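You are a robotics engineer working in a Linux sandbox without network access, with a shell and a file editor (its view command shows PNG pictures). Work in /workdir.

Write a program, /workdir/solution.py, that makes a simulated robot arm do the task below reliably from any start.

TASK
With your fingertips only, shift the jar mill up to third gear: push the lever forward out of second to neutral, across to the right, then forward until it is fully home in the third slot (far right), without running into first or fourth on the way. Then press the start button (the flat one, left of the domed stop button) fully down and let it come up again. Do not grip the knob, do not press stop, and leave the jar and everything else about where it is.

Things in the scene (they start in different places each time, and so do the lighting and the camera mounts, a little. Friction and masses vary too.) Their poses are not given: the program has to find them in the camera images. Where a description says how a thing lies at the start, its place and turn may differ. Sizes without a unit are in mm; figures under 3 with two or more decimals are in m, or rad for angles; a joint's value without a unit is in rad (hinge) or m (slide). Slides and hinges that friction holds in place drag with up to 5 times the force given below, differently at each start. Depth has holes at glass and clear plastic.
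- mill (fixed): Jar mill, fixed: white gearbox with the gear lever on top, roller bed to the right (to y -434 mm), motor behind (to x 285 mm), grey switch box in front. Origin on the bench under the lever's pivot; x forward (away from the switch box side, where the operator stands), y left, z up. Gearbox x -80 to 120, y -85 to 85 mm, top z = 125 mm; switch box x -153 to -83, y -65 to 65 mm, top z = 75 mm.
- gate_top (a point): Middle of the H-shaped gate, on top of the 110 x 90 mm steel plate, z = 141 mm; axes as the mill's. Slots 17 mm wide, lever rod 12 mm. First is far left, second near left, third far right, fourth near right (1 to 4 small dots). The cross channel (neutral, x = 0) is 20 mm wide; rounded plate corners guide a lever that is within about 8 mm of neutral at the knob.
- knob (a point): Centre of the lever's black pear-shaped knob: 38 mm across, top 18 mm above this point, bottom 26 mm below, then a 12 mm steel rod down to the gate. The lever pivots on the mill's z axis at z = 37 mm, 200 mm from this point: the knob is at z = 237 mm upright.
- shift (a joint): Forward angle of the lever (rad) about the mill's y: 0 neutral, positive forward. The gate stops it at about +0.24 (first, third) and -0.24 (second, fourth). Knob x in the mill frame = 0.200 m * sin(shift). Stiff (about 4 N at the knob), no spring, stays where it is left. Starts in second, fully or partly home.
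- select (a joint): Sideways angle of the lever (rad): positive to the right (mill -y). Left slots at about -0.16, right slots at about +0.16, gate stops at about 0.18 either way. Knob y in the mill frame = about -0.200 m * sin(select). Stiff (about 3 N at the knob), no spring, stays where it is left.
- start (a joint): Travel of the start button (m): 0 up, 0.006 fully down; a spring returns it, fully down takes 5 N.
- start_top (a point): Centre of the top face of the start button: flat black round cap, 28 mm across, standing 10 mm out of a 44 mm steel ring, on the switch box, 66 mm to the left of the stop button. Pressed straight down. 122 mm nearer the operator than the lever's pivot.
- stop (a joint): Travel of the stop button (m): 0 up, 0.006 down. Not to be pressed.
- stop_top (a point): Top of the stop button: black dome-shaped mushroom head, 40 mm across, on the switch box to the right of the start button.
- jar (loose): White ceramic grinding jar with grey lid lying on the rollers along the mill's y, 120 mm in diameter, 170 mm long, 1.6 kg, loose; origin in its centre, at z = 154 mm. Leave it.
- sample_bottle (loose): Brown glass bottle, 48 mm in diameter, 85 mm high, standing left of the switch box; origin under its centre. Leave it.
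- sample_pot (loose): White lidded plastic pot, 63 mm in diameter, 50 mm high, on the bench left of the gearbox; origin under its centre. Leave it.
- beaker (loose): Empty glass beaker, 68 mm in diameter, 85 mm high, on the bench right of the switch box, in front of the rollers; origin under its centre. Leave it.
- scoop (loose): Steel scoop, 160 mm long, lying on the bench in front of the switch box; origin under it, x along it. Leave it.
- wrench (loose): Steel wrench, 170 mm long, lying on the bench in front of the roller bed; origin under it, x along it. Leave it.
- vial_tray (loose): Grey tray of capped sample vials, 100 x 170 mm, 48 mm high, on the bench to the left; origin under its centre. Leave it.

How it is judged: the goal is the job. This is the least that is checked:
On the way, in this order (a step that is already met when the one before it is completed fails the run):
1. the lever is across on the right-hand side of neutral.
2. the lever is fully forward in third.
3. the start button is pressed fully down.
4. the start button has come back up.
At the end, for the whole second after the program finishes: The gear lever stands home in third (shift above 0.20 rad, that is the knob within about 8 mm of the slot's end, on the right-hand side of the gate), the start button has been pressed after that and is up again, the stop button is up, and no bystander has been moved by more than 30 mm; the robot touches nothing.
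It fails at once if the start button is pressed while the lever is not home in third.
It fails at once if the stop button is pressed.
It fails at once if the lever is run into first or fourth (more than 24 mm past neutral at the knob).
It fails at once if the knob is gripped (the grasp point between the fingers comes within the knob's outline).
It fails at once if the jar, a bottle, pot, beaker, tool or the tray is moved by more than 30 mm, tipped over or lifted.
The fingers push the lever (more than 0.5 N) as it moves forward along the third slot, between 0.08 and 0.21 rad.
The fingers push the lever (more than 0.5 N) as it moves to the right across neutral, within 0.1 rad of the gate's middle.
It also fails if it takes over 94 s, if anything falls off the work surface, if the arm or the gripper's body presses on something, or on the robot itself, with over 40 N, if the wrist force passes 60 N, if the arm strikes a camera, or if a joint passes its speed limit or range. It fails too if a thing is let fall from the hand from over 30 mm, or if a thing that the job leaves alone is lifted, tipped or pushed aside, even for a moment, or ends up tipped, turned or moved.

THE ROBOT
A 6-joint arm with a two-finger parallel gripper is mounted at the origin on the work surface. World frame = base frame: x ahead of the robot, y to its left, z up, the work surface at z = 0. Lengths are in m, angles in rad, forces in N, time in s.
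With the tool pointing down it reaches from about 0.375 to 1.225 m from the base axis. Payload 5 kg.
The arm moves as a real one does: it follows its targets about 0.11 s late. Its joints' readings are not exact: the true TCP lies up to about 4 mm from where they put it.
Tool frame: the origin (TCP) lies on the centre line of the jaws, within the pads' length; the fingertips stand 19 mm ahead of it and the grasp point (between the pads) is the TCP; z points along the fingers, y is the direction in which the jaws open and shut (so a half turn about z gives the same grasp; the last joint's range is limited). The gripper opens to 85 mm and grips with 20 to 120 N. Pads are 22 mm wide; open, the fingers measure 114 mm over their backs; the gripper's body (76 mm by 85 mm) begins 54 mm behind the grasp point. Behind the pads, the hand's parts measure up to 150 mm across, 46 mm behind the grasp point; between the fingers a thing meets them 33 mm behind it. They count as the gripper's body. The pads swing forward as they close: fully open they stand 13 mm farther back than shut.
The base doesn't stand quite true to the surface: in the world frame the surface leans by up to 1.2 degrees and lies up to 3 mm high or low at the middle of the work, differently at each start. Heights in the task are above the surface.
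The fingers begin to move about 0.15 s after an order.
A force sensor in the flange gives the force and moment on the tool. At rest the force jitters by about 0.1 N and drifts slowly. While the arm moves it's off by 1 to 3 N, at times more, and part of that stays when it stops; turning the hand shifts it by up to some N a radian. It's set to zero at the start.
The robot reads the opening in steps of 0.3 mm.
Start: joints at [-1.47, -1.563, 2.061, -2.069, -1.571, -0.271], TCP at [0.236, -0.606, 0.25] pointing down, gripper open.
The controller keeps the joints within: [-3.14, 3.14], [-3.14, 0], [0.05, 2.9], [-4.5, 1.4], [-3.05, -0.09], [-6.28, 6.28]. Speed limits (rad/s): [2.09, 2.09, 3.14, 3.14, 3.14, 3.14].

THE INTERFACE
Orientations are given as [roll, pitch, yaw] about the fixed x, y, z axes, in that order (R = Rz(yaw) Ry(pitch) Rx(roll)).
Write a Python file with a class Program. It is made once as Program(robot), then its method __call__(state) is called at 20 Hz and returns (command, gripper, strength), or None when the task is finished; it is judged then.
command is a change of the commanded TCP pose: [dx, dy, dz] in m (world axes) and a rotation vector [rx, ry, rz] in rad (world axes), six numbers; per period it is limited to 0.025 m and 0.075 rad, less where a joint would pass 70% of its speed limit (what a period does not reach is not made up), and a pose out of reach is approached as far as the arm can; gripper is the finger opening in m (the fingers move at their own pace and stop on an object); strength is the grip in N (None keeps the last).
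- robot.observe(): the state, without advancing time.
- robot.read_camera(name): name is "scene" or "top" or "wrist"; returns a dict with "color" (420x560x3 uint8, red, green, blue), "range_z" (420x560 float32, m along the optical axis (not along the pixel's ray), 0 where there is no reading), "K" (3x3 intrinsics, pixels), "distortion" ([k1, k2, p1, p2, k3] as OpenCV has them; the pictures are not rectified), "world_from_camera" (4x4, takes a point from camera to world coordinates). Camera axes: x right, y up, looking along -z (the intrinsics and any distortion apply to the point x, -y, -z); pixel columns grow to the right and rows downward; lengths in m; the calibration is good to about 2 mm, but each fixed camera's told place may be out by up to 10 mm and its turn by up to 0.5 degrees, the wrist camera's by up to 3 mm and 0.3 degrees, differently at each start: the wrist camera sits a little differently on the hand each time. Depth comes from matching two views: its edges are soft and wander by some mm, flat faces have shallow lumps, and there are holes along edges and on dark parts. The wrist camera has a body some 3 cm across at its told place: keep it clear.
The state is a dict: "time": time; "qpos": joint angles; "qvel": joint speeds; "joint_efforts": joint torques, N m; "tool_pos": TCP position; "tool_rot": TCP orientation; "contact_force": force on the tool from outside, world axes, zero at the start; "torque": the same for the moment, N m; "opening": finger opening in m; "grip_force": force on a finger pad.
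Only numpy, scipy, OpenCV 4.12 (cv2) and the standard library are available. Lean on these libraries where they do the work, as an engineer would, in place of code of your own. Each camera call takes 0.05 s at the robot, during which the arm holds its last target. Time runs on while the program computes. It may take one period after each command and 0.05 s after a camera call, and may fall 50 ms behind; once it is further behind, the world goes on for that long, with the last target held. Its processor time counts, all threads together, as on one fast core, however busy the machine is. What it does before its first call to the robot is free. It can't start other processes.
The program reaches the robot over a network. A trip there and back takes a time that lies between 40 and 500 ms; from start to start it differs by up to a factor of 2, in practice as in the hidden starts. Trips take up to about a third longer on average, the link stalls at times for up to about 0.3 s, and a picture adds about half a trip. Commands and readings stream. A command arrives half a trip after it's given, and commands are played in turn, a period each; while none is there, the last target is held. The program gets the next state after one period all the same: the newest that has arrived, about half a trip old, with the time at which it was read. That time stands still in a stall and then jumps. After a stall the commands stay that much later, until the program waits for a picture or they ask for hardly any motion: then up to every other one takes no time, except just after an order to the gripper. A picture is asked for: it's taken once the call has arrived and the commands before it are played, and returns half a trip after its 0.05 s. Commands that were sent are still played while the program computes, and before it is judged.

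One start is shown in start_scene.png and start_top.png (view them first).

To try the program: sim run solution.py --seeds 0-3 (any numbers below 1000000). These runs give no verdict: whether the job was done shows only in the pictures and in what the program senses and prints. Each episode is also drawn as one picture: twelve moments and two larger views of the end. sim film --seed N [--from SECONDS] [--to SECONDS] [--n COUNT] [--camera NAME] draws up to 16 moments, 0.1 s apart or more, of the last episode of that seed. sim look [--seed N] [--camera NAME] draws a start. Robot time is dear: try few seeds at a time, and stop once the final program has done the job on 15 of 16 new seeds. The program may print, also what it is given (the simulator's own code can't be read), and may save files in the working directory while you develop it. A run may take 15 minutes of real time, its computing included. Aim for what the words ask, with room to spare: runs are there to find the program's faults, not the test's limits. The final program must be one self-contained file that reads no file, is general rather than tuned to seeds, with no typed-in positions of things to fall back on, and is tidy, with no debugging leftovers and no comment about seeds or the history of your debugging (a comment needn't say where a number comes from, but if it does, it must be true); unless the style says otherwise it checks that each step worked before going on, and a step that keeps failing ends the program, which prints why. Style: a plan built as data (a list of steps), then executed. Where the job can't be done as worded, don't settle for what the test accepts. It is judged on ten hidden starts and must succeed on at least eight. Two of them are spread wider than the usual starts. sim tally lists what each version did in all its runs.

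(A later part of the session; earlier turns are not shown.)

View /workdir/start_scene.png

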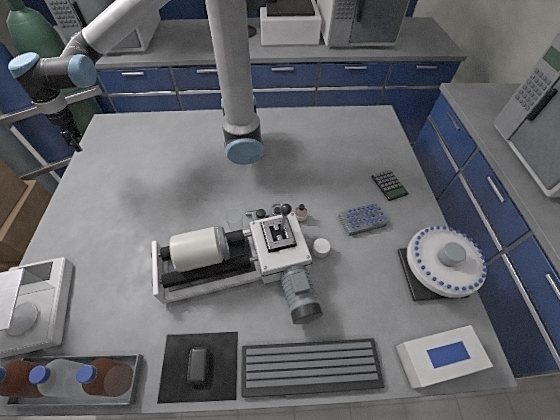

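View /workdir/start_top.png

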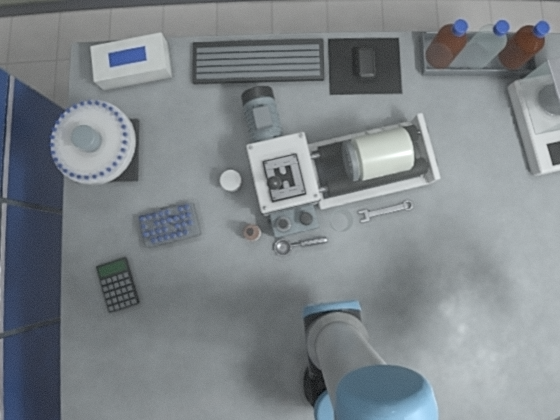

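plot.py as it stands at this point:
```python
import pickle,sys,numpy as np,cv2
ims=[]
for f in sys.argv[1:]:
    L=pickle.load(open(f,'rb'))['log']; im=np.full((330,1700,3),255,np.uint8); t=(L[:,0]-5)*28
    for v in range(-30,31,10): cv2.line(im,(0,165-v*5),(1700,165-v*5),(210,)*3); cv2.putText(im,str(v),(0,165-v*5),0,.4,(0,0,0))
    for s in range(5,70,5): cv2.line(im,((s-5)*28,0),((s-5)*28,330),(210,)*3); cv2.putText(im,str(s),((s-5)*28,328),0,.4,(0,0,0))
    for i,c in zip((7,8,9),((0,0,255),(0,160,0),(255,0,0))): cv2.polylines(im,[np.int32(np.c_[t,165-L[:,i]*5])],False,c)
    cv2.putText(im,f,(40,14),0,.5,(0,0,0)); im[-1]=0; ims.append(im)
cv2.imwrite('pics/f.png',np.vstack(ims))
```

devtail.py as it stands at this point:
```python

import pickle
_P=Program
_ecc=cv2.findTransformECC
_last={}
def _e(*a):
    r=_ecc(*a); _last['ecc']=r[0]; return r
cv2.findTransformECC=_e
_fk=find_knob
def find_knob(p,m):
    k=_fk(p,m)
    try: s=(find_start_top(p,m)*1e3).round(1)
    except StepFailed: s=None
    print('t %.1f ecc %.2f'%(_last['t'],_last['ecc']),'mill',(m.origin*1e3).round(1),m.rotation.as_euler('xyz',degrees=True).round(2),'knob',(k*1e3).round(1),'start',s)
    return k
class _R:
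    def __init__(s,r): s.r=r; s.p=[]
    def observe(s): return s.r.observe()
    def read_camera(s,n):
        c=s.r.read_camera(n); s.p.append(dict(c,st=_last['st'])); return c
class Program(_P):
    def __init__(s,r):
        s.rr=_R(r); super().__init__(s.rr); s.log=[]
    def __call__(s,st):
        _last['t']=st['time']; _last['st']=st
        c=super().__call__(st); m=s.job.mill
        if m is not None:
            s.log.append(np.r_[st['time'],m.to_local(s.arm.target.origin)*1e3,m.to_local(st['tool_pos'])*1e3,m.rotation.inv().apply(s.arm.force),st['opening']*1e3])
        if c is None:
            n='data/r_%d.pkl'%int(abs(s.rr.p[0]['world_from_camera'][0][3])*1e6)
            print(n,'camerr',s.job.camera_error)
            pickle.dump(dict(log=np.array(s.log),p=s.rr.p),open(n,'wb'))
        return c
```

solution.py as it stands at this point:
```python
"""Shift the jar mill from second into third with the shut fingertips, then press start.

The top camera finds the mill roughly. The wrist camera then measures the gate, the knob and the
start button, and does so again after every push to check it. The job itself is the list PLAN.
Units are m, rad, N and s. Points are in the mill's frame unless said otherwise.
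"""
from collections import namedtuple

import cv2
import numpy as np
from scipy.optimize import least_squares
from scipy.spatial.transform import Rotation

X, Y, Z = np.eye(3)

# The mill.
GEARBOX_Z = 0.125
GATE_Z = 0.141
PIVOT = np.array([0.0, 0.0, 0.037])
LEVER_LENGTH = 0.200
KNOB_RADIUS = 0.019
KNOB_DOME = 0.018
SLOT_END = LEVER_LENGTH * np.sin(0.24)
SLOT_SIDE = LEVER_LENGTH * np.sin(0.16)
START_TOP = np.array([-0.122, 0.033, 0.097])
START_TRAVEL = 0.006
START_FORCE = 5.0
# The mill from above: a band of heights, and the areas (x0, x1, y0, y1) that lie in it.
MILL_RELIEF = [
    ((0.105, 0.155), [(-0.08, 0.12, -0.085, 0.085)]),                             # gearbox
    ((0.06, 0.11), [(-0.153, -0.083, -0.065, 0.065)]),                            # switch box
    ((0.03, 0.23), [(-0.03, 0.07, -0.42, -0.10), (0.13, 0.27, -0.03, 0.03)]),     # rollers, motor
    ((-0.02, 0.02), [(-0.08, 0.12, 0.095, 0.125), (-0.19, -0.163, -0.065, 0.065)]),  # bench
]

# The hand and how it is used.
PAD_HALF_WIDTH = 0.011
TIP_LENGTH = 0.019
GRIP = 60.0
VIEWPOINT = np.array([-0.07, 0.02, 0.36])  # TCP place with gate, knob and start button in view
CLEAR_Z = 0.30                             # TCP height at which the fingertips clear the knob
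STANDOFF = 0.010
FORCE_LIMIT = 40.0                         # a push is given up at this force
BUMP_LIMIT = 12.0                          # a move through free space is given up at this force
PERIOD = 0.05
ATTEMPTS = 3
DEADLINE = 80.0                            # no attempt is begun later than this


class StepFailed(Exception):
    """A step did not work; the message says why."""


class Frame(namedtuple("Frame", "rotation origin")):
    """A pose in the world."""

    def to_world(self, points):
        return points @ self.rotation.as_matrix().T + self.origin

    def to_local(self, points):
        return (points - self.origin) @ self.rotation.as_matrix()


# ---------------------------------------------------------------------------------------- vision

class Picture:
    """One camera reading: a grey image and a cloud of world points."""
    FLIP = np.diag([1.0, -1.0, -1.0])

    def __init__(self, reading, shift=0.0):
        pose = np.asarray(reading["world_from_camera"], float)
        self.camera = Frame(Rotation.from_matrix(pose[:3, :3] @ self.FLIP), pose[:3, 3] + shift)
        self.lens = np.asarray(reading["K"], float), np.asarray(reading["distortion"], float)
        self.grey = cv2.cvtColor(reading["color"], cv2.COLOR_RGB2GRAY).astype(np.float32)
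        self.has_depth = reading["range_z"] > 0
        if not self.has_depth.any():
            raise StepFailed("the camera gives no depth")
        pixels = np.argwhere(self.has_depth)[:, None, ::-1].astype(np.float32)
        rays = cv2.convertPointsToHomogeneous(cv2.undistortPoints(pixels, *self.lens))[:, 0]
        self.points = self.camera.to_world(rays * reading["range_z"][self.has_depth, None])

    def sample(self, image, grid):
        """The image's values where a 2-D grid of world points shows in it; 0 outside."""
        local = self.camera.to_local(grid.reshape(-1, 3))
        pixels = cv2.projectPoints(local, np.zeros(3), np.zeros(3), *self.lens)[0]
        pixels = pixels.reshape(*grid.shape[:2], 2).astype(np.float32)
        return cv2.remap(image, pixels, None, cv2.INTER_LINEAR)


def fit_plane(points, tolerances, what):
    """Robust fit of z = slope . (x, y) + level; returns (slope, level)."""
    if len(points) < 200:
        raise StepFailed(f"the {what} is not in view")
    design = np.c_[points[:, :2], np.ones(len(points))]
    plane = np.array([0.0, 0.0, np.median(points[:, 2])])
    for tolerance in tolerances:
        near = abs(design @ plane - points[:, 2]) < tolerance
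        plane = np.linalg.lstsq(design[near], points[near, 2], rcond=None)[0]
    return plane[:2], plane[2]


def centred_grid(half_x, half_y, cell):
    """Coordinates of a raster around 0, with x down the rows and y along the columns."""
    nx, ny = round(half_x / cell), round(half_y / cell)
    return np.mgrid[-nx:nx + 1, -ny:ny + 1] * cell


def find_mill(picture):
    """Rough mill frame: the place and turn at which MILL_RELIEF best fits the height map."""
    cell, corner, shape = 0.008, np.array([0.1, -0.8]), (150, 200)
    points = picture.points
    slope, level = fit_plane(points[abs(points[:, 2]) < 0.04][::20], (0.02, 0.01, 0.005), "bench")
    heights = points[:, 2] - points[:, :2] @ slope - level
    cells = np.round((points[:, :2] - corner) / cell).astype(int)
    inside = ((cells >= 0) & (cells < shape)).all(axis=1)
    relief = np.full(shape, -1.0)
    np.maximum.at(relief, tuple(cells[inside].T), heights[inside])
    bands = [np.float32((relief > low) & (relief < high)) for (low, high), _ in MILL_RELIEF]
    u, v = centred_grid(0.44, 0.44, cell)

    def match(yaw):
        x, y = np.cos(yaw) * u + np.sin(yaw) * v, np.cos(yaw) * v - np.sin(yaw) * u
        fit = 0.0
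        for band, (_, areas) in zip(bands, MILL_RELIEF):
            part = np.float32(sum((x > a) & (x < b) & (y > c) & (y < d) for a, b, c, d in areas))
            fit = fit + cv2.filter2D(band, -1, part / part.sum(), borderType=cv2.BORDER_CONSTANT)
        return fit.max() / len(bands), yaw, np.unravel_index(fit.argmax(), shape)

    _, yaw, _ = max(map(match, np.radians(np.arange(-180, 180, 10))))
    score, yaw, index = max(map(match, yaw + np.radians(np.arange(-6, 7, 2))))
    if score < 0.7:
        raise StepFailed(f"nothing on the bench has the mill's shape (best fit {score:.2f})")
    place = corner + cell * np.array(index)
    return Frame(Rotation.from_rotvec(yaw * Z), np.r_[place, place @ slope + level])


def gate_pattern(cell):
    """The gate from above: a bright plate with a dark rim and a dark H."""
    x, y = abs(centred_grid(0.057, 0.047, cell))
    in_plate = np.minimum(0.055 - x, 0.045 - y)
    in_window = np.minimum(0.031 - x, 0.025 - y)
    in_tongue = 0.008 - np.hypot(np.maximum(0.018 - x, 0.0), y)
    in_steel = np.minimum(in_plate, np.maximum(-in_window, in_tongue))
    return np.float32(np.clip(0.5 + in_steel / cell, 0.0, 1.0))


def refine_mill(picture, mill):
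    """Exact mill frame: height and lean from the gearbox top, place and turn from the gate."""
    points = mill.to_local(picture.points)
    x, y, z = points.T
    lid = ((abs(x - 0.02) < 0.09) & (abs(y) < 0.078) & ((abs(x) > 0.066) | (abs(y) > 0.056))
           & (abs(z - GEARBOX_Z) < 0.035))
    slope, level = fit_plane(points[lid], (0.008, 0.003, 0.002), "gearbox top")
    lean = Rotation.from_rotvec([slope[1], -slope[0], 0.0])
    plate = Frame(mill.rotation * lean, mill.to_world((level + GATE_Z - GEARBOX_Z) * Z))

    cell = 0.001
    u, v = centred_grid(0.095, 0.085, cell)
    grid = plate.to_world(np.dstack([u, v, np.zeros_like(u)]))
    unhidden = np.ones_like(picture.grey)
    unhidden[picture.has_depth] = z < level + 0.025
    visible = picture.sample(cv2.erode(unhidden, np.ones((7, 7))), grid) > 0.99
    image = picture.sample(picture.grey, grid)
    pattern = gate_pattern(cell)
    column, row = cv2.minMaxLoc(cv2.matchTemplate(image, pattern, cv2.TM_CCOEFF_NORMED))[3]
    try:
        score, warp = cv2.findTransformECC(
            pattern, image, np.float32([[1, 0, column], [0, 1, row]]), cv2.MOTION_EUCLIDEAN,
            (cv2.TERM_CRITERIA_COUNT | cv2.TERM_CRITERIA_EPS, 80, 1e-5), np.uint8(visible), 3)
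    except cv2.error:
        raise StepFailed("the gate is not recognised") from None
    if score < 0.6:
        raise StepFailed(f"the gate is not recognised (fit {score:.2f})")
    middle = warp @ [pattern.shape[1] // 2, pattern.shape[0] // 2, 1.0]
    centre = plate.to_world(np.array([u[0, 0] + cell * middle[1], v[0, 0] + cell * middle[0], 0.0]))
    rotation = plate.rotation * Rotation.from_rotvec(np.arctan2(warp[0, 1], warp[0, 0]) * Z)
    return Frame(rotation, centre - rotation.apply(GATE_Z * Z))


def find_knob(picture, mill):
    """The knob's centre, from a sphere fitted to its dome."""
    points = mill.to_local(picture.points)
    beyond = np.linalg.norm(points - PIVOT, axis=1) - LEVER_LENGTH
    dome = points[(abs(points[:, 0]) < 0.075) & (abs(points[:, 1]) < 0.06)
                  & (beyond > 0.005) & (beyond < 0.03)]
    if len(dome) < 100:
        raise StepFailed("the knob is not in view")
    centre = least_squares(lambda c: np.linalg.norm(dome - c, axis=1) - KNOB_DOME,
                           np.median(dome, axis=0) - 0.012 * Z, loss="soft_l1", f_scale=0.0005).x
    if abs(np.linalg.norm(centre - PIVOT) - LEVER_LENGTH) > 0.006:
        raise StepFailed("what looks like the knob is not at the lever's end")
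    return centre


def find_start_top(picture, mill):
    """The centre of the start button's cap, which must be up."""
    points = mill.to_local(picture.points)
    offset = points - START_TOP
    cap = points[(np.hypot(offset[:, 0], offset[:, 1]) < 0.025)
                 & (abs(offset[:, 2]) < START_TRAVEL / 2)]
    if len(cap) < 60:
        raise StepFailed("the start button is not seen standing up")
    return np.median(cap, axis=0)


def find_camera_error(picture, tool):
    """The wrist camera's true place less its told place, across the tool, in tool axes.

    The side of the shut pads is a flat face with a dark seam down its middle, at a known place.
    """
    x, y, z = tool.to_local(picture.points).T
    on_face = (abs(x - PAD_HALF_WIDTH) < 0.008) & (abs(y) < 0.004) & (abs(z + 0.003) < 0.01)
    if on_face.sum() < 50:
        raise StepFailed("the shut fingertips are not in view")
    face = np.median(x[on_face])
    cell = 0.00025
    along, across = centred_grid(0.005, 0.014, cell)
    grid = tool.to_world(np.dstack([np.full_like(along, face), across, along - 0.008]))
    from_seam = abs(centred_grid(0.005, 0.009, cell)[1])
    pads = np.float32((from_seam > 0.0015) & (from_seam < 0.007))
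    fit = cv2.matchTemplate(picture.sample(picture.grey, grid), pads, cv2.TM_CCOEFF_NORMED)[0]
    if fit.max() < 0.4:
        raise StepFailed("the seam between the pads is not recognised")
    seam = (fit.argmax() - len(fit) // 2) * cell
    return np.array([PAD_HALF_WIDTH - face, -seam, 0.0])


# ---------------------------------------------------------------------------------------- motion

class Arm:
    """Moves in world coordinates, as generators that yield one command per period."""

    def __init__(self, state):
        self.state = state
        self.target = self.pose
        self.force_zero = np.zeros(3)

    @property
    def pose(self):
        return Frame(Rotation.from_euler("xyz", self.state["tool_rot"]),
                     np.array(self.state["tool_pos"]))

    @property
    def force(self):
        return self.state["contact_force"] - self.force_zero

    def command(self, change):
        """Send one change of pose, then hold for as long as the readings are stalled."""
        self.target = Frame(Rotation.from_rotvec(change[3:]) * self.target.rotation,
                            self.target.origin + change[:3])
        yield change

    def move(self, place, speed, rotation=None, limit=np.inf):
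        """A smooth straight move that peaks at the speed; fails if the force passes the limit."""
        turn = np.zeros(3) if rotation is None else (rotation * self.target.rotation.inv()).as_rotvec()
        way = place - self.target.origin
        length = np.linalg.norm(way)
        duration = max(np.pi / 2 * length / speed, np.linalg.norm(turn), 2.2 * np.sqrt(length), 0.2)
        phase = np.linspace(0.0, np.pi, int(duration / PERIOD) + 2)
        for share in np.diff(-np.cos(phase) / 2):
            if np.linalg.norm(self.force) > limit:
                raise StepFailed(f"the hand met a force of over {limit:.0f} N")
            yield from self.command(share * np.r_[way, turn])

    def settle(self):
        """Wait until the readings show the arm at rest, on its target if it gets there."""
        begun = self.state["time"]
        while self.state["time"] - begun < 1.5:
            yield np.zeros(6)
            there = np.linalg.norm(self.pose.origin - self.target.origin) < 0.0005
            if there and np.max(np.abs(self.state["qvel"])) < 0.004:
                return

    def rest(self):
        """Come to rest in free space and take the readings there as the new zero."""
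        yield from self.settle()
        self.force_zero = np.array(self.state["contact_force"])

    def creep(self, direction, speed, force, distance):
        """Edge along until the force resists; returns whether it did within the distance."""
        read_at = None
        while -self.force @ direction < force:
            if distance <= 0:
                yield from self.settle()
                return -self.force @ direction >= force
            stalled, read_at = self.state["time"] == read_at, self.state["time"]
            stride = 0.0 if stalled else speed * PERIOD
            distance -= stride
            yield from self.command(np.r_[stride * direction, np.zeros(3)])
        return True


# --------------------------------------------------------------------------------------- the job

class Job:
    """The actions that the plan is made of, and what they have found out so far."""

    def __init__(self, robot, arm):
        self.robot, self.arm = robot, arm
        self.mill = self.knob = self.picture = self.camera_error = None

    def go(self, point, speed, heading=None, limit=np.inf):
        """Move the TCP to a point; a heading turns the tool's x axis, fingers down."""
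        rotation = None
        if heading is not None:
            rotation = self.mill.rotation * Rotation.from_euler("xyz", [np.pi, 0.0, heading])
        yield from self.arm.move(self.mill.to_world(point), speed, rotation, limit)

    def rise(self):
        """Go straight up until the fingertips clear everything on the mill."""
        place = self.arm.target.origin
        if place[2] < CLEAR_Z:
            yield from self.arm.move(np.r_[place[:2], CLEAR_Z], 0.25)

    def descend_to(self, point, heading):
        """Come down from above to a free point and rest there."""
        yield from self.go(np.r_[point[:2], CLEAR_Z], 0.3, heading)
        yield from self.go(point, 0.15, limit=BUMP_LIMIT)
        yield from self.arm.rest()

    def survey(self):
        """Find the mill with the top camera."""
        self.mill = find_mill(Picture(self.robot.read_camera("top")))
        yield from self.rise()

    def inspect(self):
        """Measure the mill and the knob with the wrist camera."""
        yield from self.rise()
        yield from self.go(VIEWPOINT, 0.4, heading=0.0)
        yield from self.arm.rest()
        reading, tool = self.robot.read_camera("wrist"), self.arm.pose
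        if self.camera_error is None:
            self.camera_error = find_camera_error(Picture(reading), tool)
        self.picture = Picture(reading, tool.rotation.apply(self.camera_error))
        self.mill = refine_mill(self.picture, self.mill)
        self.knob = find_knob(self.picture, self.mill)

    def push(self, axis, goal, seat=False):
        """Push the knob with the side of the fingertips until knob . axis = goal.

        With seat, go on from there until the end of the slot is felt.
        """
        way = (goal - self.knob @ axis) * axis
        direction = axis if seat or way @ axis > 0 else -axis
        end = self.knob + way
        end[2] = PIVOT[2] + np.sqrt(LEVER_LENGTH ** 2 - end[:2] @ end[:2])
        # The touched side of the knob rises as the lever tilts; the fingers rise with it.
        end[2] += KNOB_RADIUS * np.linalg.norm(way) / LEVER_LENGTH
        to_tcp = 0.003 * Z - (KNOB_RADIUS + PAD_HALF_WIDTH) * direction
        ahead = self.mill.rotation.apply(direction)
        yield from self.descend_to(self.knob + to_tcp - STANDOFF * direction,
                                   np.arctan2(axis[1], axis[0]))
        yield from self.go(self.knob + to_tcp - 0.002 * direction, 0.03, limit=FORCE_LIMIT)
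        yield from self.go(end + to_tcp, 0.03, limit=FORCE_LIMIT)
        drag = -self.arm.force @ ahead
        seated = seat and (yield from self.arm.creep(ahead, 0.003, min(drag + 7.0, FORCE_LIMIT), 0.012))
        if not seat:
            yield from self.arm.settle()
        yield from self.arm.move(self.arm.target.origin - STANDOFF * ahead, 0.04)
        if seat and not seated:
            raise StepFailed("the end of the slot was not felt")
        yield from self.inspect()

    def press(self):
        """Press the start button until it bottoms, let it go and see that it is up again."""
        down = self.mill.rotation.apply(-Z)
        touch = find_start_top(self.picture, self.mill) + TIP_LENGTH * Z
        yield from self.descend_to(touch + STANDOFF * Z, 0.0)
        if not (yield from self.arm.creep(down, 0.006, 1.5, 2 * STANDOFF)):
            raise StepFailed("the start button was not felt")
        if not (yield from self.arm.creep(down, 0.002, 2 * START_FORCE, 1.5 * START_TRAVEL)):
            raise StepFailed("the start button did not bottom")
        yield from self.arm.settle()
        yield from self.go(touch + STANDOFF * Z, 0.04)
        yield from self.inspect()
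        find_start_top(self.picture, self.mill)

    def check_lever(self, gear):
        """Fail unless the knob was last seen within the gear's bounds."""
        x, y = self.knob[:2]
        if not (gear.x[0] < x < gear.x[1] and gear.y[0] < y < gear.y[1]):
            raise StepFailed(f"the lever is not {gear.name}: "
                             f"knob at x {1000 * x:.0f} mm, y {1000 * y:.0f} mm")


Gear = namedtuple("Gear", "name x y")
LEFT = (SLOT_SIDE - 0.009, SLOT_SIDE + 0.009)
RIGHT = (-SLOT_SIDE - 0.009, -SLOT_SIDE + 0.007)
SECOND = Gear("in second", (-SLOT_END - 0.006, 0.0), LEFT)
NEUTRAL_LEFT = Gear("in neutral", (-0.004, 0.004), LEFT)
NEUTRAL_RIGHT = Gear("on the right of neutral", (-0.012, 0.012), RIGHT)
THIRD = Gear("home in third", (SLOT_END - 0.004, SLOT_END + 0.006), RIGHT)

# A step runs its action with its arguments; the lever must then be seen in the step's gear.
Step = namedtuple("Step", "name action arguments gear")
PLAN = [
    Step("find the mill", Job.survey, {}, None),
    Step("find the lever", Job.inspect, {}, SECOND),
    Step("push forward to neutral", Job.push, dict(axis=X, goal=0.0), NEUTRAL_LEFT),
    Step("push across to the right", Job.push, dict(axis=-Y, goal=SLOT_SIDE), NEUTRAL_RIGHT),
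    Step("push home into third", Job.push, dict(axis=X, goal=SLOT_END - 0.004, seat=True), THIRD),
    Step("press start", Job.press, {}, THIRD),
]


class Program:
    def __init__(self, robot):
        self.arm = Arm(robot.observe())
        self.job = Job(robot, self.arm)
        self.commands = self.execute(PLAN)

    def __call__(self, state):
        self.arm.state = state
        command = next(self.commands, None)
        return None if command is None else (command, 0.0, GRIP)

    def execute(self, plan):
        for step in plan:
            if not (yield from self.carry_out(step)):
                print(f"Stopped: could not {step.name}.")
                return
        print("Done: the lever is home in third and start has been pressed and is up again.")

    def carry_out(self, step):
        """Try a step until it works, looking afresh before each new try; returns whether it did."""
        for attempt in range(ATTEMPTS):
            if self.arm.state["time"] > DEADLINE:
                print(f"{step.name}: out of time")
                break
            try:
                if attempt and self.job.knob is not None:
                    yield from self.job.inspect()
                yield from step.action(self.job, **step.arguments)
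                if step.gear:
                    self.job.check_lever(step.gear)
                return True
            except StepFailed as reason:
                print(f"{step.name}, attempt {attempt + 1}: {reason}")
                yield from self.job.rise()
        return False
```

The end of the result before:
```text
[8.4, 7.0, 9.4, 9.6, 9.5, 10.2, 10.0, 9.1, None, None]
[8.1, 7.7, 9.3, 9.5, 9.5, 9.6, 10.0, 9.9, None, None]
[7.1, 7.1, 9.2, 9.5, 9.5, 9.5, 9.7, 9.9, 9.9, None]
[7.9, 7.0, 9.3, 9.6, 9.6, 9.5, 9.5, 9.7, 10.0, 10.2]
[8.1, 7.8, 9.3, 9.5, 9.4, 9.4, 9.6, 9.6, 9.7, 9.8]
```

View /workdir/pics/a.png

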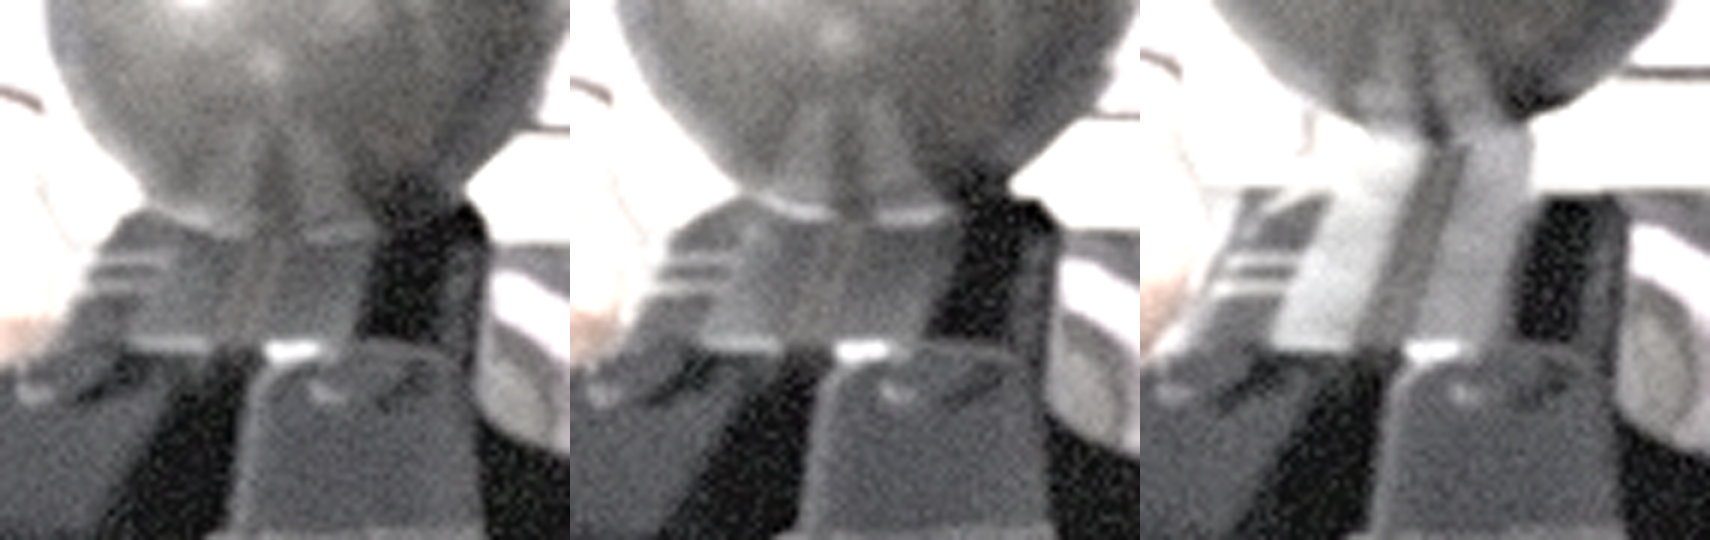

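```bash
cd /workdir; cat solution.py > probe3.py; cat >> probe3.py <<'E'
def test(self, heading, reach, dz):
    k=self.knob.copy(); p0=k-Y*reach+dz*Z
    print('heading',heading,'dz',dz,'knob',(k*1e3).round(1))
    yield from self.descend_to(p0-.012*Y,heading)
    for i in range(14):
        yield from self.go(p0+Y*(.002*i-.002),.03)
        for j in range(13): yield np.zeros(6)
        F=self.mill.rotation.inv().apply(self.arm.force); kn=None
        if heading and i%3==0:
            r,tool=self.robot.read_camera('wrist'),self.arm.pose
            p=Picture(r,tool.rotation.apply(self.camera_error)); p.points=p.points[tool.to_local(p.points)[:,0]>.017]
            kn=(find_knob(p,self.mill)*1e3).round(1)
        print('tcp',(self.mill.to_local(self.arm.pose.origin)*1e3).round(1),'F',F.round(1),'open',round(self.arm.state['opening']*1e3,1),round(self.arm.state['grip_force'],1),kn)
        if np.linalg.norm(F)>22: break
    yield from self.go(p0-.005*Y,.04)
    yield from self.inspect()
    print((self.knob*1e3).round(1))
PLAN[2:]=[Step('a',test,dict(heading=np.pi/2,reach=.03,dz=.007),None),Step('b',test,dict(heading=0.,reach=.032,dz=.004),None)]
E
sim run probe3.py --seeds 3
```

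```text
seed 3: ran (27.77 s, 0.47 s of it while the program computed)
  peaks (forces smoothed over 0.04 s; joint_speed as a share of its limit): {'wrist_N': 25.31, 'joint_speed': 0.49}
  printed:
    heading 1.5707963267948966 dz 0.007 knob [-41.   32.4 230.9]
    tcp [-41.    0.5 237.9] F [-0.2 -0.5  0.5] open 0.0 0.0 [-40.6  31.6 231.4]
    tcp [-41.    2.4 237.9] F [-0.7 -1.5 -0.4] open 0.0 0.4 None
    tcp [-41.    4.1 237.8] F [-0.  -6.6 -1.5] open 0.0 2.9 None
    tcp [-40.9   5.1 237.8] F [ -1.1 -24.2  -3.2] open -0.0 11.7 [-40.6  31.8 231.4]
    [-41.6  32.2 231.1]
    heading 0.0 dz 0.004 knob [-41.6  32.2 231.1]
    tcp [-41.6  -1.8 235.1] F [-0.1 -0.3 -0.2] open 0.0 0.0 None
    tcp [-4.160e+01  1.000e-01  2.351e+02] F [ 0.1 -1.8 -0.9] open -0.0 0.6 None
    tcp [-41.6   1.7 235. ] F [ 0.2 -8.5 -2.2] open -0.0 4.2 None
    tcp [-41.6   2.8 235.1] F [ -0.2 -25.   -3.6] open -0.0 12.5 None
    [-41.3  32.2 231.1]
    Done: the lever is home in third and start has been pressed and is up again.
seed 3 drawn, picture: /workdir/pics/film_9_3.png
1 run
```

```bash
cd /workdir; python3 - <<'E'
s=open('solution.py').read()
def between(a,b,new):
    global s
    i=s.index(a); j=s.index(b,i); s=s[:i]+new+s[j:]
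between("    def command(self","    def settle",'''    def command(self, place, turn=np.zeros(3)):
        """The command that shifts the target to the place and turns it by a rotation vector."""
        shift = place - self.target.origin
        self.target = Frame(Rotation.from_rotvec(turn) * self.target.rotation, place)
        return np.r_[shift, turn]

    def follow(self, path, speed, limit, turn=np.zeros(3)):
        """Move smoothly along path(0..1), peaking at the speed; fails at the force limit."""
        length = np.linalg.norm(path(1.0) - path(0.0))
        duration = max(np.pi / 2 * length / speed, np.linalg.norm(turn), 2.2 * np.sqrt(length), 0.2)
        count = int(duration / PERIOD) + 1
        for share in (1 - np.cos(np.pi * np.arange(1, count + 1) / count)) / 2:
            if np.linalg.norm(self.force) > limit:
                raise StepFailed(f"the hand met a force of over {limit:.0f} N")
            yield self.command(path(share), turn / count)

    def move(self, place, speed, rotation=None, limit=np.inf):
        """Move in a straight line, turning to the rotation if one is given."""
        was_turned, start = self.target
        turn = np.zeros(3) if rotation is None else (rotation * was_turned.inv()).as_rotvec()
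        yield from self.follow(lambda share: start + share * (place - start), speed, limit, turn)

''')
s=s.replace("            yield from self.command(np.r_[stride * direction, np.zeros(3)])","            yield self.command(self.target.origin + stride * direction)")
between("    def go(self","    def rise",'''    def go(self, point, speed, attitude=None, limit=np.inf):
        """Move the TCP to a point, and turn the hand to an attitude if one is given."""
        rotation = None if attitude is None else self.mill.rotation * attitude
        yield from self.arm.move(self.mill.to_world(point), speed, rotation, limit)

''')
s=s.replace("def descend_to(self, point, heading)","def descend_to(self, point, attitude)").replace("0.3, heading)","0.3, attitude)").replace("0.4, heading=0.0)","0.4, UPRIGHT)").replace("STANDOFF * Z, 0.0)","STANDOFF * Z, UPRIGHT)")
s=s.replace("GRIP = 60.0\n",'''GRIP = 60.0
UPRIGHT = Rotation.from_euler("x", np.pi)  # fingers down, camera on the far side
LEAN = np.radians(25)                      # the tips lead, so the grasp point stays off the knob
''')
between("    def push(self","    def press",'''    def glance(self):
        """Where the knob is now, seen from close by with the fingers left out of the picture."""
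        yield from self.arm.settle()
        reading, tool = self.robot.read_camera("wrist"), self.arm.pose
        points = Picture(reading, tool.rotation.apply(self.camera_error)).points
        x, _, z = tool.to_local(points).T
        hand = (z < -0.025) | ((x < PAD_HALF_WIDTH + 0.005) & (z < TIP_LENGTH + 0.01))
        return find_knob(points[~hand], self.mill)

    def push(self, axis, goal, seat=False):
        """Push the knob with the fingertips until it is seen at knob . axis = goal.

        The contact gives by some mm under the lever's drag, so the push is made in strokes, each
        as long as the way that is seen to remain. With seat, it goes on until the slot's end is felt.
        """
        sense = 1.0 if seat or goal > self.knob @ axis else -1.0
        direction = sense * axis
        attitude = Rotation.from_euler("yz", [-sense * LEAN, np.arctan2(axis[1], axis[0])]) * UPRIGHT
        tip = attitude.apply([sense * PAD_HALF_WIDTH, 0.0, TIP_LENGTH])
        lane = (self.knob - (self.knob @ axis) * axis)[:2]

        def tcp(reach):
            """The TCP's place with the tips' leading edge on an arc just under the knob's own."""
            place = lane + reach * direction[:2]
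            return PIVOT + np.r_[place, np.sqrt((LEVER_LENGTH - 0.003) ** 2 - place @ place)] - tip

        reach = self.knob @ direction - KNOB_RADIUS - STANDOFF
        stroke, speed = sense * goal - KNOB_RADIUS - reach, 0.03
        yield from self.descend_to(tcp(reach), attitude)
        yield from self.glance()
        for _ in range(STROKES):
            yield from self.arm.follow(lambda share: self.mill.to_world(tcp(reach + share * stroke)),
                                       speed, FORCE_LIMIT)
            reach += stroke
            stroke, speed = sense * goal - (yield from self.glance()) @ direction, 0.008
            if stroke < 0.001:
                break
        ahead = self.mill.rotation.apply(tcp(reach + 0.001) - tcp(reach))
        ahead /= np.linalg.norm(ahead)
        drag = -self.arm.force @ ahead
        seated = seat and (yield from self.arm.creep(ahead, 0.002, min(drag + 5.0, FORCE_LIMIT), 0.012))
        yield from self.arm.move(self.arm.target.origin - 2 * STANDOFF * ahead, 0.06)
        if seat and not seated:
            raise StepFailed("the end of the slot was not felt")
        yield from self.inspect()

''')
s=s.replace("ATTEMPTS = 3\n","STROKES = 6\nATTEMPTS = 3\n")
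s=s.replace('''def find_knob(picture, mill):
    """The knob's centre, from a sphere fitted to its dome."""
    points = mill.to_local(picture.points)''','''def find_knob(cloud, mill):
    """The knob's centre, from a sphere fitted to its dome in a cloud of world points."""
    points = mill.to_local(cloud)''').replace("find_knob(self.picture, self.mill)","find_knob(self.picture.points, self.mill)")
s=s.replace("goal=SLOT_SIDE)","goal=SLOT_SIDE - 0.001)")
open('solution.py','w').write(s)
s=open('devtail.py').read()
between("_fk=find_knob","class _R",'''_i=Job.inspect; _g=Job.glance
def inspect(j):
    yield from _i(j); m=j.mill
    try: s=(find_start_top(j.picture,m)*1e3).round(1)
    except StepFailed: s=None
    print('t %.1f ecc %.2f'%(_last['t'],_last['ecc']),'mill',(m.origin*1e3).round(0),m.rotation.as_euler('xyz',degrees=True).round(1),'knob',(j.knob*1e3).round(1),'start',s)
def glance(j):
    k=yield from _g(j); m=j.mill
    print('   glance',(k*1e3).round(1),'tcp-knob',((m.to_local(j.arm.pose.origin)-k)*1e3).round(1),'F',m.rotation.inv().apply(j.arm.force).round(1))
    return k
Job.inspect=inspect; Job.glance=glance
PLAN[1]=PLAN[1]._replace(action=inspect)
np.set_printoptions(suppress=True)
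''')
open('devtail.py','w').write(s)
E
cat solution.py devtail.py > dev.py; sim run dev.py --seeds 2-3; python3 plot.py data/r_*
```

View /workdir/pics/f.png

```text
seed 2: ran (64.3 s, 0.58 s of it while the program computed)
  peaks (forces smoothed over 0.04 s; joint_speed as a share of its limit): {'wrist_N': 21.77, 'joint_speed': 0.43}
  printed:
    t 5.1 ecc 0.89 mill [610. 150.  -4.] [ 0.8  0.3 -2.3] knob [-20.5  30.9 234.9] start [-121.2   31.9   96.4]
       glance [-18.9  30.4 235. ] tcp-knob [-48.6   0.5   2.7] F [-0.1 -0.6  0. ]
       glance [ -5.7  30.5 236.1] tcp-knob [-31.4   0.4   7.1] F [-6.   0.3  2.8]
       glance [  0.1  30.5 236.3] tcp-knob [-31.6   0.5   7.4] F [-5.9 -0.3  3.1]
    t 14.4 ecc 0.91 mill [610. 150.  -4.] [ 0.8  0.3 -2.3] knob [ -1.9  30.8 236.1] start [-121.3   31.6   96.6]
       glance [ -2.1  29.8 237.2] tcp-knob [ 0.2 47.9  0. ] F [ 0.5 -0.6  0.3]
       glance [ -1.5 -25.4 238.1] tcp-knob [-0.2 31.8  8.4] F [0.2 5.  3.7]
       glance [ -1.5 -30.9 237.4] tcp-knob [-0.2 31.8  8.8] F [0.1 5.1 4.1]
    t 29.2 ecc 0.91 mill [610. 150.  -4.] [ 0.8  0.2 -2.3] knob [ -1.9 -30.5 236.4] start [-121.2   31.7   96.7]
       glance [  0.2 -29.8 236.6] tcp-knob [-49.2  -0.7   5.1] F [-0.2 -0.3 -0.2]
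       glance [ 38.3 -29.4 233.6] tcp-knob [-31.8  -1.1   9.3] F [-5.1 -0.5  4.2]
       glance [ 43.6 -29.4 232.5] tcp-knob [-31.8  -1.1   9.7] F [-4.5 -0.2  4.4]
    t 41.1 ecc 0.90 mill [610. 150.  -4.] [ 0.8  0.2 -2.2] knob [ 42.9 -30.5 231.6] start [-121.    31.5   96.2]
    push home into third, attempt 1: the lever is not home in third: knob at x 43 mm, y -31 mm
    t 41.8 ecc 0.90 mill [610. 150.  -4.] [ 0.8  0.3 -2.2] knob [ 42.7 -30.7 231.7] start [-121.    31.8   96.3]
       glance [ 44.7 -29.7 232.3] tcp-knob [-49.   -1.   11.4] F [ 0.3 -0.1  0.3]
       glance [ 44.7 -29.6 232.3] tcp-knob [-38.2  -1.   10.3] F [-0.9  0.4 -0.4]
    t 51.8 ecc 0.90 mill [610. 151.  -4.] [ 0.9  0.2 -2.3] knob [ 42.8 -30.4 231.7] start [-121.2   31.6   96.5]
    push home into third, attempt 2: the lever is not home in third: knob at x 43 mm, y -30 mm
    t 52.5 ecc 0.90 mill [610. 150.  -4.] [ 0.8  0.3 -2.2] knob [ 42.5 -30.5 231.7] start [-121.1   32.    96.2]
       glance [ 44.6 -29.6 232.3] tcp-knob [-49.1  -0.9  11.5] F [-0.   0.   0.4]
       glance [ 44.6 -29.6 232.3] tcp-knob [-38.1  -0.9  10.3] F [-0.6 -0.2 -0.3]
    t 62.4 ecc 0.90 mill [610. 151.  -4.] [ 0.8  0.3 -2.3] knob [ 42.6 -30.6 231.5] start [-120.8   31.7   96.5]
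    push home into third, attempt 3: the lever is not home in third: knob at x 43 mm, y -31 mm
    Stopped: could not push home into third.
    data/r_383481.pkl camerr [0.00393957 0.0005     0.        ]
seed 3: ran (70.77 s, 0.26 s of it while the program computed)
  peaks (forces smoothed over 0.04 s; joint_speed as a share of its limit): {'wrist_N': 27.73, 'joint_speed': 0.4}
  printed:
    t 5.0 ecc 0.93 mill [620. 106.  -1.] [ 0.7 -0.7  2.8] knob [-40.9  32.5 230.9] start [-121.5   31.7   96.6]
       glance [-40.8  31.  230.2] tcp-knob [-47.1   1.6   0.7] F [ 0.3 -0.1  0.1]
       glance [ -6.2  31.3 234.9] tcp-knob [-30.8   1.3   8.2] F [-5.8  1.4  5. ]
       glance [  0.1  31.4 235. ] tcp-knob [-30.9   1.2   8.7] F [-5.7  1.2  5.6]
    t 16.5 ecc 0.89 mill [620. 106.  -1.] [ 0.7 -0.7  2.7] knob [ -0.8  31.9 235.4] start [-120.9   31.3   96.6]
       glance [ -0.5  31.1 235.7] tcp-knob [-0.2 47.8  1.2] F [ 0.4 -0.5 -0.5]
       glance [  0.  -24.5 237.2] tcp-knob [-0.5 30.9  9.4] F [0.1 4.7 3. ]
       glance [  0.1 -30.9 236.4] tcp-knob [-0.6 30.9  9.7] F [0.1 4.2 3.2]
    t 32.3 ecc 0.95 mill [620. 106.  -1.] [ 0.7 -0.7  2.7] knob [ -1. -30. 236.] start [-121.2   31.6   96.7]
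       glance [  0.5 -30.5 235.9] tcp-knob [-48.6   0.5   6. ] F [-0.3  0.4  0.1]
       glance [ 37.2 -30.2 233.1] tcp-knob [-30.6   0.1   9.9] F [-4.6 -0.4  4.7]
       glance [ 43.4 -30.2 231.8] tcp-knob [-30.6   0.1  10.3] F [-7.6  0.   6.1]
    t 44.8 ecc 0.94 mill [620. 106.  -1.] [ 0.6 -0.8  2.7] knob [ 42.9 -30.2 231. ] start [-120.9   32.1   96.5]
    push home into third, attempt 1: the lever is not home in third: knob at x 43 mm, y -30 mm
    t 45.6 ecc 0.94 mill [620. 106.  -1.] [ 0.7 -0.7  2.7] knob [ 42.9 -30.  231.1] start [-120.9   32.1   96.6]
       glance [ 44.1 -30.3 231.6] tcp-knob [-48.2   0.3  12.1] F [-0.  -0.2  0.2]
       glance [ 44.2 -30.3 231.8] tcp-knob [-37.7   0.2  11. ] F [-0.5 -0.2  0. ]
    t 56.8 ecc 0.94 mill [620. 106.  -1.] [ 0.7 -0.7  2.7] knob [ 42.8 -30.2 231.1] start [-120.7   31.4   96.7]
    push home into third, attempt 2: the lever is not home in third: knob at x 43 mm, y -30 mm
    t 57.6 ecc 0.94 mill [620. 106.  -1.] [ 0.6 -0.7  2.7] knob [ 42.7 -30.1 231.1] start [-120.    31.5   96.5]
       glance [ 44.  -30.3 231.6] tcp-knob [-48.3   0.1  12.1] F [ 0.3 -0.  -0.2]
       glance [ 44.  -30.3 231.7] tcp-knob [-37.6   0.2  11. ] F [-0.1  0.2 -0.9]
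    t 68.8 ecc 0.94 mill [620. 106.  -1.] [ 0.7 -0.7  2.7] knob [ 42.7 -30.2 231.2] start [-120.7   31.4   96.6]
    push home into third, attempt 3: the lever is not home in third: knob at x 43 mm, y -30 mm
    Stopped: could not push home into third.
    data/r_375642.pkl camerr [0.00138181 0.00075    0.        ]
seed 2 drawn, picture: /workdir/pics/film_11_2.png
seed 3 drawn, picture: /workdir/pics/film_11_3.png
2 run
```

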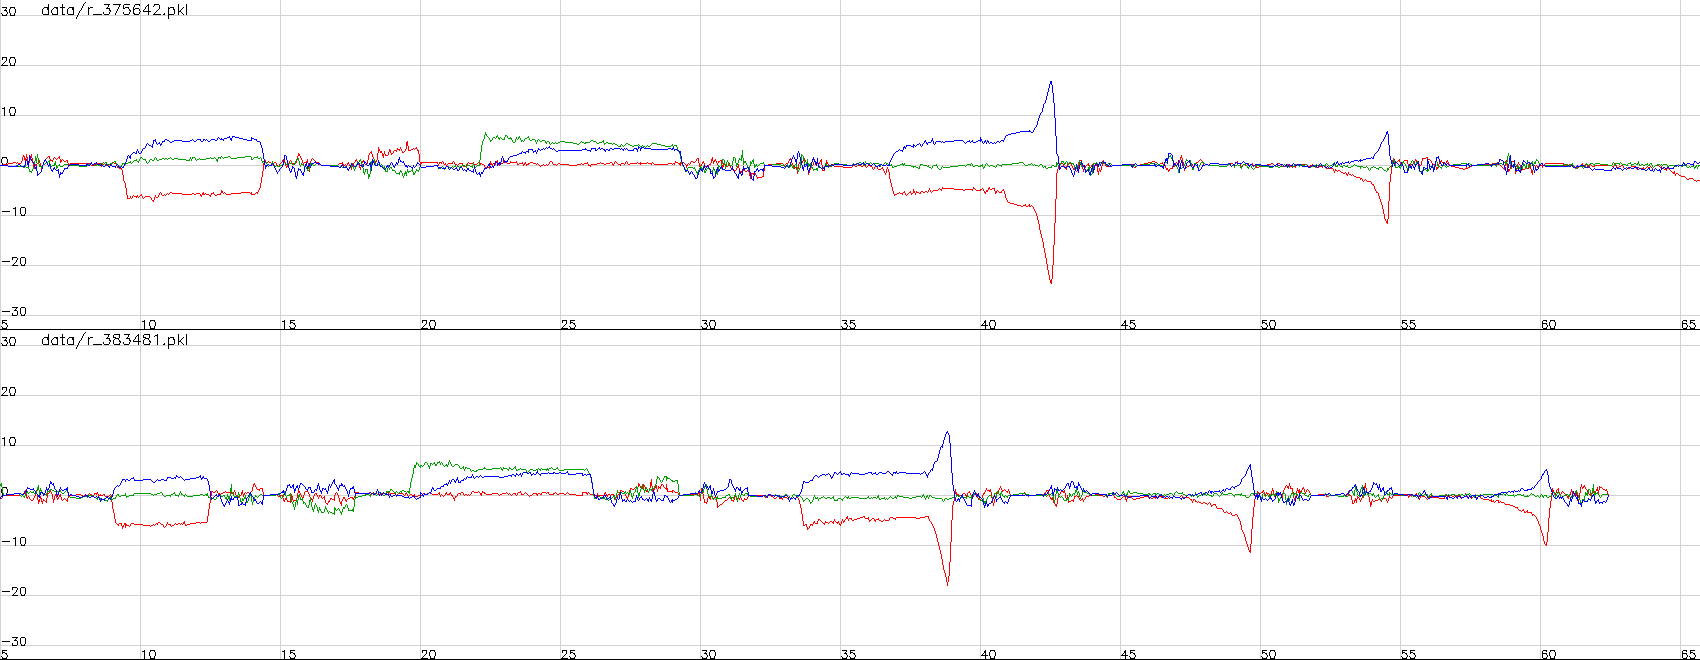

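```bash
cd /workdir; cat > v4.py <<'E'
from solution import *
import pickle
np.set_printoptions(precision=2,suppress=True,linewidth=200)
d=pickle.load(open('data/r_375642.pkl','rb')); P=d['p']; m=find_mill(Picture(P[0])); ims=[]
ce=find_camera_error(Picture(P[1]),Arm(P[1]['st']).pose)
for i in (1,5,9,12,13,14):
    c=P[i]; tool=Arm(c['st']).pose; p=Picture(c,tool.rotation.apply(ce))
    if i in(1,5,9,13): m=refine_mill(p,m)
    x,_,z=tool.to_local(p.points).T; k=find_knob(p.points[~((z<-.025)|((x<.016)&(z<.029)))],m)
    u,v=centred_grid(.055,.055,.0002); im=cv2.cvtColor(np.uint8(255*(p.sample(p.grey,m.to_world(np.dstack([-u,-v,u*0+GATE_Z])))/255)**.7),8)
    r=PIVOT+(k-PIVOT)*.104/(k[2]-.037); print(i,k*1e3,r*1e3,m.to_local(p.camera.origin)*1e3)
    cv2.circle(im,(int(275-r[1]*5000),int(275-r[0]*5000)),30,(0,0,255)); cv2.rectangle(im,(150,120),(400,430),(0,255,0)); ims.append(im)
cv2.imwrite('pics/a.png',np.vstack([np.hstack(ims[:3]),np.hstack(ims[3:])]))
L=d['log']; print(L[(L[:,0]>40.3)&(L[:,0]<43)][::2]); print(L[(L[:,0]>52)&(L[:,0]<55)][::3])
E
python3 v4.py; sim film --seed 3 --from 36 --to 43 --n 8 --camera wrist
```

View /workdir/pics/a.png

```text
1 [-40.87  32.55 230.87] [-21.93  17.46 141.  ] [ 10.94  -5.53 484.58]
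5 [ -0.76  31.88 235.43] [ -0.4   16.71 141.  ] [ -2.47  -1.72 483.62]
9 [ -1.01 -30.01 236.01] [ -0.53 -15.68 141.  ] [ -2.38  -0.84 483.58]
12 [ 43.44 -30.22 231.84] [ 23.19 -16.13 141.  ] [ 21.78 -51.22 382.55]
13 [ 42.88 -30.2  231.05] [ 22.98 -16.18 141.  ] [ -2.22  -1.46 483.51]
14 [ 42.97 -30.06 231.06] [ 23.03 -16.11 141.  ] [ -2.5   -1.25 483.51]
[[ 40.33  12.31 -30.01 241.9    9.07 -30.06 242.64  -4.6   -0.33   4.33  -0.  ]
 [ 40.44  12.67 -30.01 241.84   9.88 -30.05 242.53  -4.76  -0.15   4.28  -0.  ]
 [ 40.5   12.85 -30.01 241.81  10.32 -30.05 242.46  -4.78  -0.35   4.42  -0.  ]
 [ 40.64  12.87 -30.01 241.81  11.33 -30.06 242.33  -5.08   0.     4.75  -0.  ]
 [ 40.76  12.87 -30.01 241.81  12.03 -30.06 242.22  -5.52  -0.27   4.93  -0.  ]
 [ 40.83  12.87 -30.01 241.81  12.35 -30.06 242.17  -4.97   0.07   4.73  -0.  ]
 [ 40.96  12.87 -30.01 241.81  12.78 -30.06 242.1   -6.93   0.11   5.96  -0.  ]
 [ 41.52  13.07 -30.01 241.78  12.91 -30.05 242.09  -8.26   0.46   6.75  -0.  ]
 [ 41.67  13.27 -30.01 241.74  12.92 -30.05 242.09  -8.24  -0.15   6.62  -0.  ]
 [ 41.77  13.47 -30.01 241.71  12.91 -30.05 242.08  -7.96   0.02   6.83  -0.  ]
 [ 41.83  13.66 -30.01 241.68  12.91 -30.05 242.09  -8.01   0.23   6.59  -0.  ]
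 [ 41.96  13.86 -30.01 241.65  12.98 -30.05 242.07  -9.09   0.04   7.24  -0.  ]
 [ 42.02  14.06 -30.01 241.61  13.06 -30.05 242.06  -9.78  -0.19   7.75  -0.  ]
 [ 42.17  13.76 -30.01 241.66  13.31 -30.06 242.   -13.43   0.11  10.23  -0.  ]
 [ 42.27  10.75 -30.01 242.15  13.44 -30.05 241.98 -16.    -0.52  12.04  -0.  ]
 [ 42.33   5.69 -30.01 242.98  13.55 -30.06 241.96 -17.74  -0.31  12.46  -0.  ]
 [ 42.48   0.19 -30.01 243.88  13.75 -30.06 241.92 -22.41  -0.57  15.6   -0.  ]
 [ 42.54  -4.02 -30.01 244.57  13.83 -30.07 241.9  -23.74  -0.42  16.67  -0.  ]
 [ 42.67  -5.58 -30.01 244.82  13.39 -30.12 242.01 -14.06  -0.23  11.23  -0.  ]
 [ 42.74  -5.53 -29.96 249.32  11.93 -30.08 242.24  -2.14   0.5    2.5   -0.  ]
 [ 42.84  -5.38 -29.82 261.38   7.86 -30.04 242.71   0.33  -0.32  -0.83  -0.  ]
 [ 42.98  -5.18 -29.64 277.18   0.96 -30.01 243.75   0.17   0.66  -0.24   0.  ]]
[[ 52.02   9.71 -30.04 242.3    8.72 -30.05 242.43  -0.55   0.03  -0.09   0.  ]
 [ 52.18  10.01 -30.04 242.26   9.04 -30.05 242.39  -0.3   -0.15   0.05   0.  ]
 [ 52.34  10.31 -30.04 242.23   9.35 -30.05 242.35  -0.37  -0.02  -0.44   0.  ]
 [ 52.47  10.61 -30.04 242.19   9.59 -30.04 242.31  -0.63  -0.23  -0.6    0.  ]
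 [ 52.66  10.9  -30.04 242.15   9.96 -30.04 242.25  -1.48   0.42   0.27   0.  ]
 [ 52.8   11.2  -30.04 242.11  10.23 -30.04 242.21  -1.     0.     0.13   0.  ]
 [ 52.94  11.5  -30.04 242.07  10.5  -30.04 242.16  -1.45  -0.41   0.55   0.  ]
 [ 53.11  11.8  -30.04 242.03  10.83 -30.04 242.13  -2.13  -0.17   0.59  -0.  ]
 [ 53.25  12.09 -30.04 241.99  11.07 -30.04 242.07  -2.    -0.23   0.64  -0.  ]
 [ 53.36  12.39 -30.04 241.95  11.26 -30.05 242.05  -2.32   0.07   0.88  -0.  ]
 [ 53.58  12.69 -30.04 241.92  11.68 -30.04 241.99  -2.63  -0.38   1.01  -0.  ]
 [ 53.68  12.99 -30.04 241.88  11.88 -30.04 241.96  -3.29  -0.41   1.03  -0.  ]
 [ 53.85  13.28 -30.04 241.84  12.22 -30.05 241.93  -3.38  -0.52   1.23  -0.  ]
 [ 54.02  13.58 -30.04 241.8   12.55 -30.04 241.87  -3.87  -0.53   1.26  -0.  ]
 [ 54.17  13.38 -30.04 241.83  12.82 -30.05 241.81  -5.41  -0.73   2.57  -0.  ]
 [ 54.31   7.98 -30.04 242.53  13.05 -30.05 241.76  -7.1   -0.58   3.83  -0.  ]
 [ 54.46  -0.26 -30.04 243.6   13.29 -30.05 241.72 -10.59  -1.04   5.37  -0.  ]
 [ 54.57  -5.65 -30.04 244.3   13.37 -30.07 241.69 -11.73  -0.76   6.59  -0.  ]
 [ 54.74  -5.99 -29.99 248.89  10.   -30.08 242.22   0.49   0.11  -0.2   -0.  ]
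 [ 54.84  -5.74 -29.76 268.87   5.42 -30.04 242.85   0.36  -0.48   0.63   0.  ]]
picture: /workdir/pics/part_0_3.png
```

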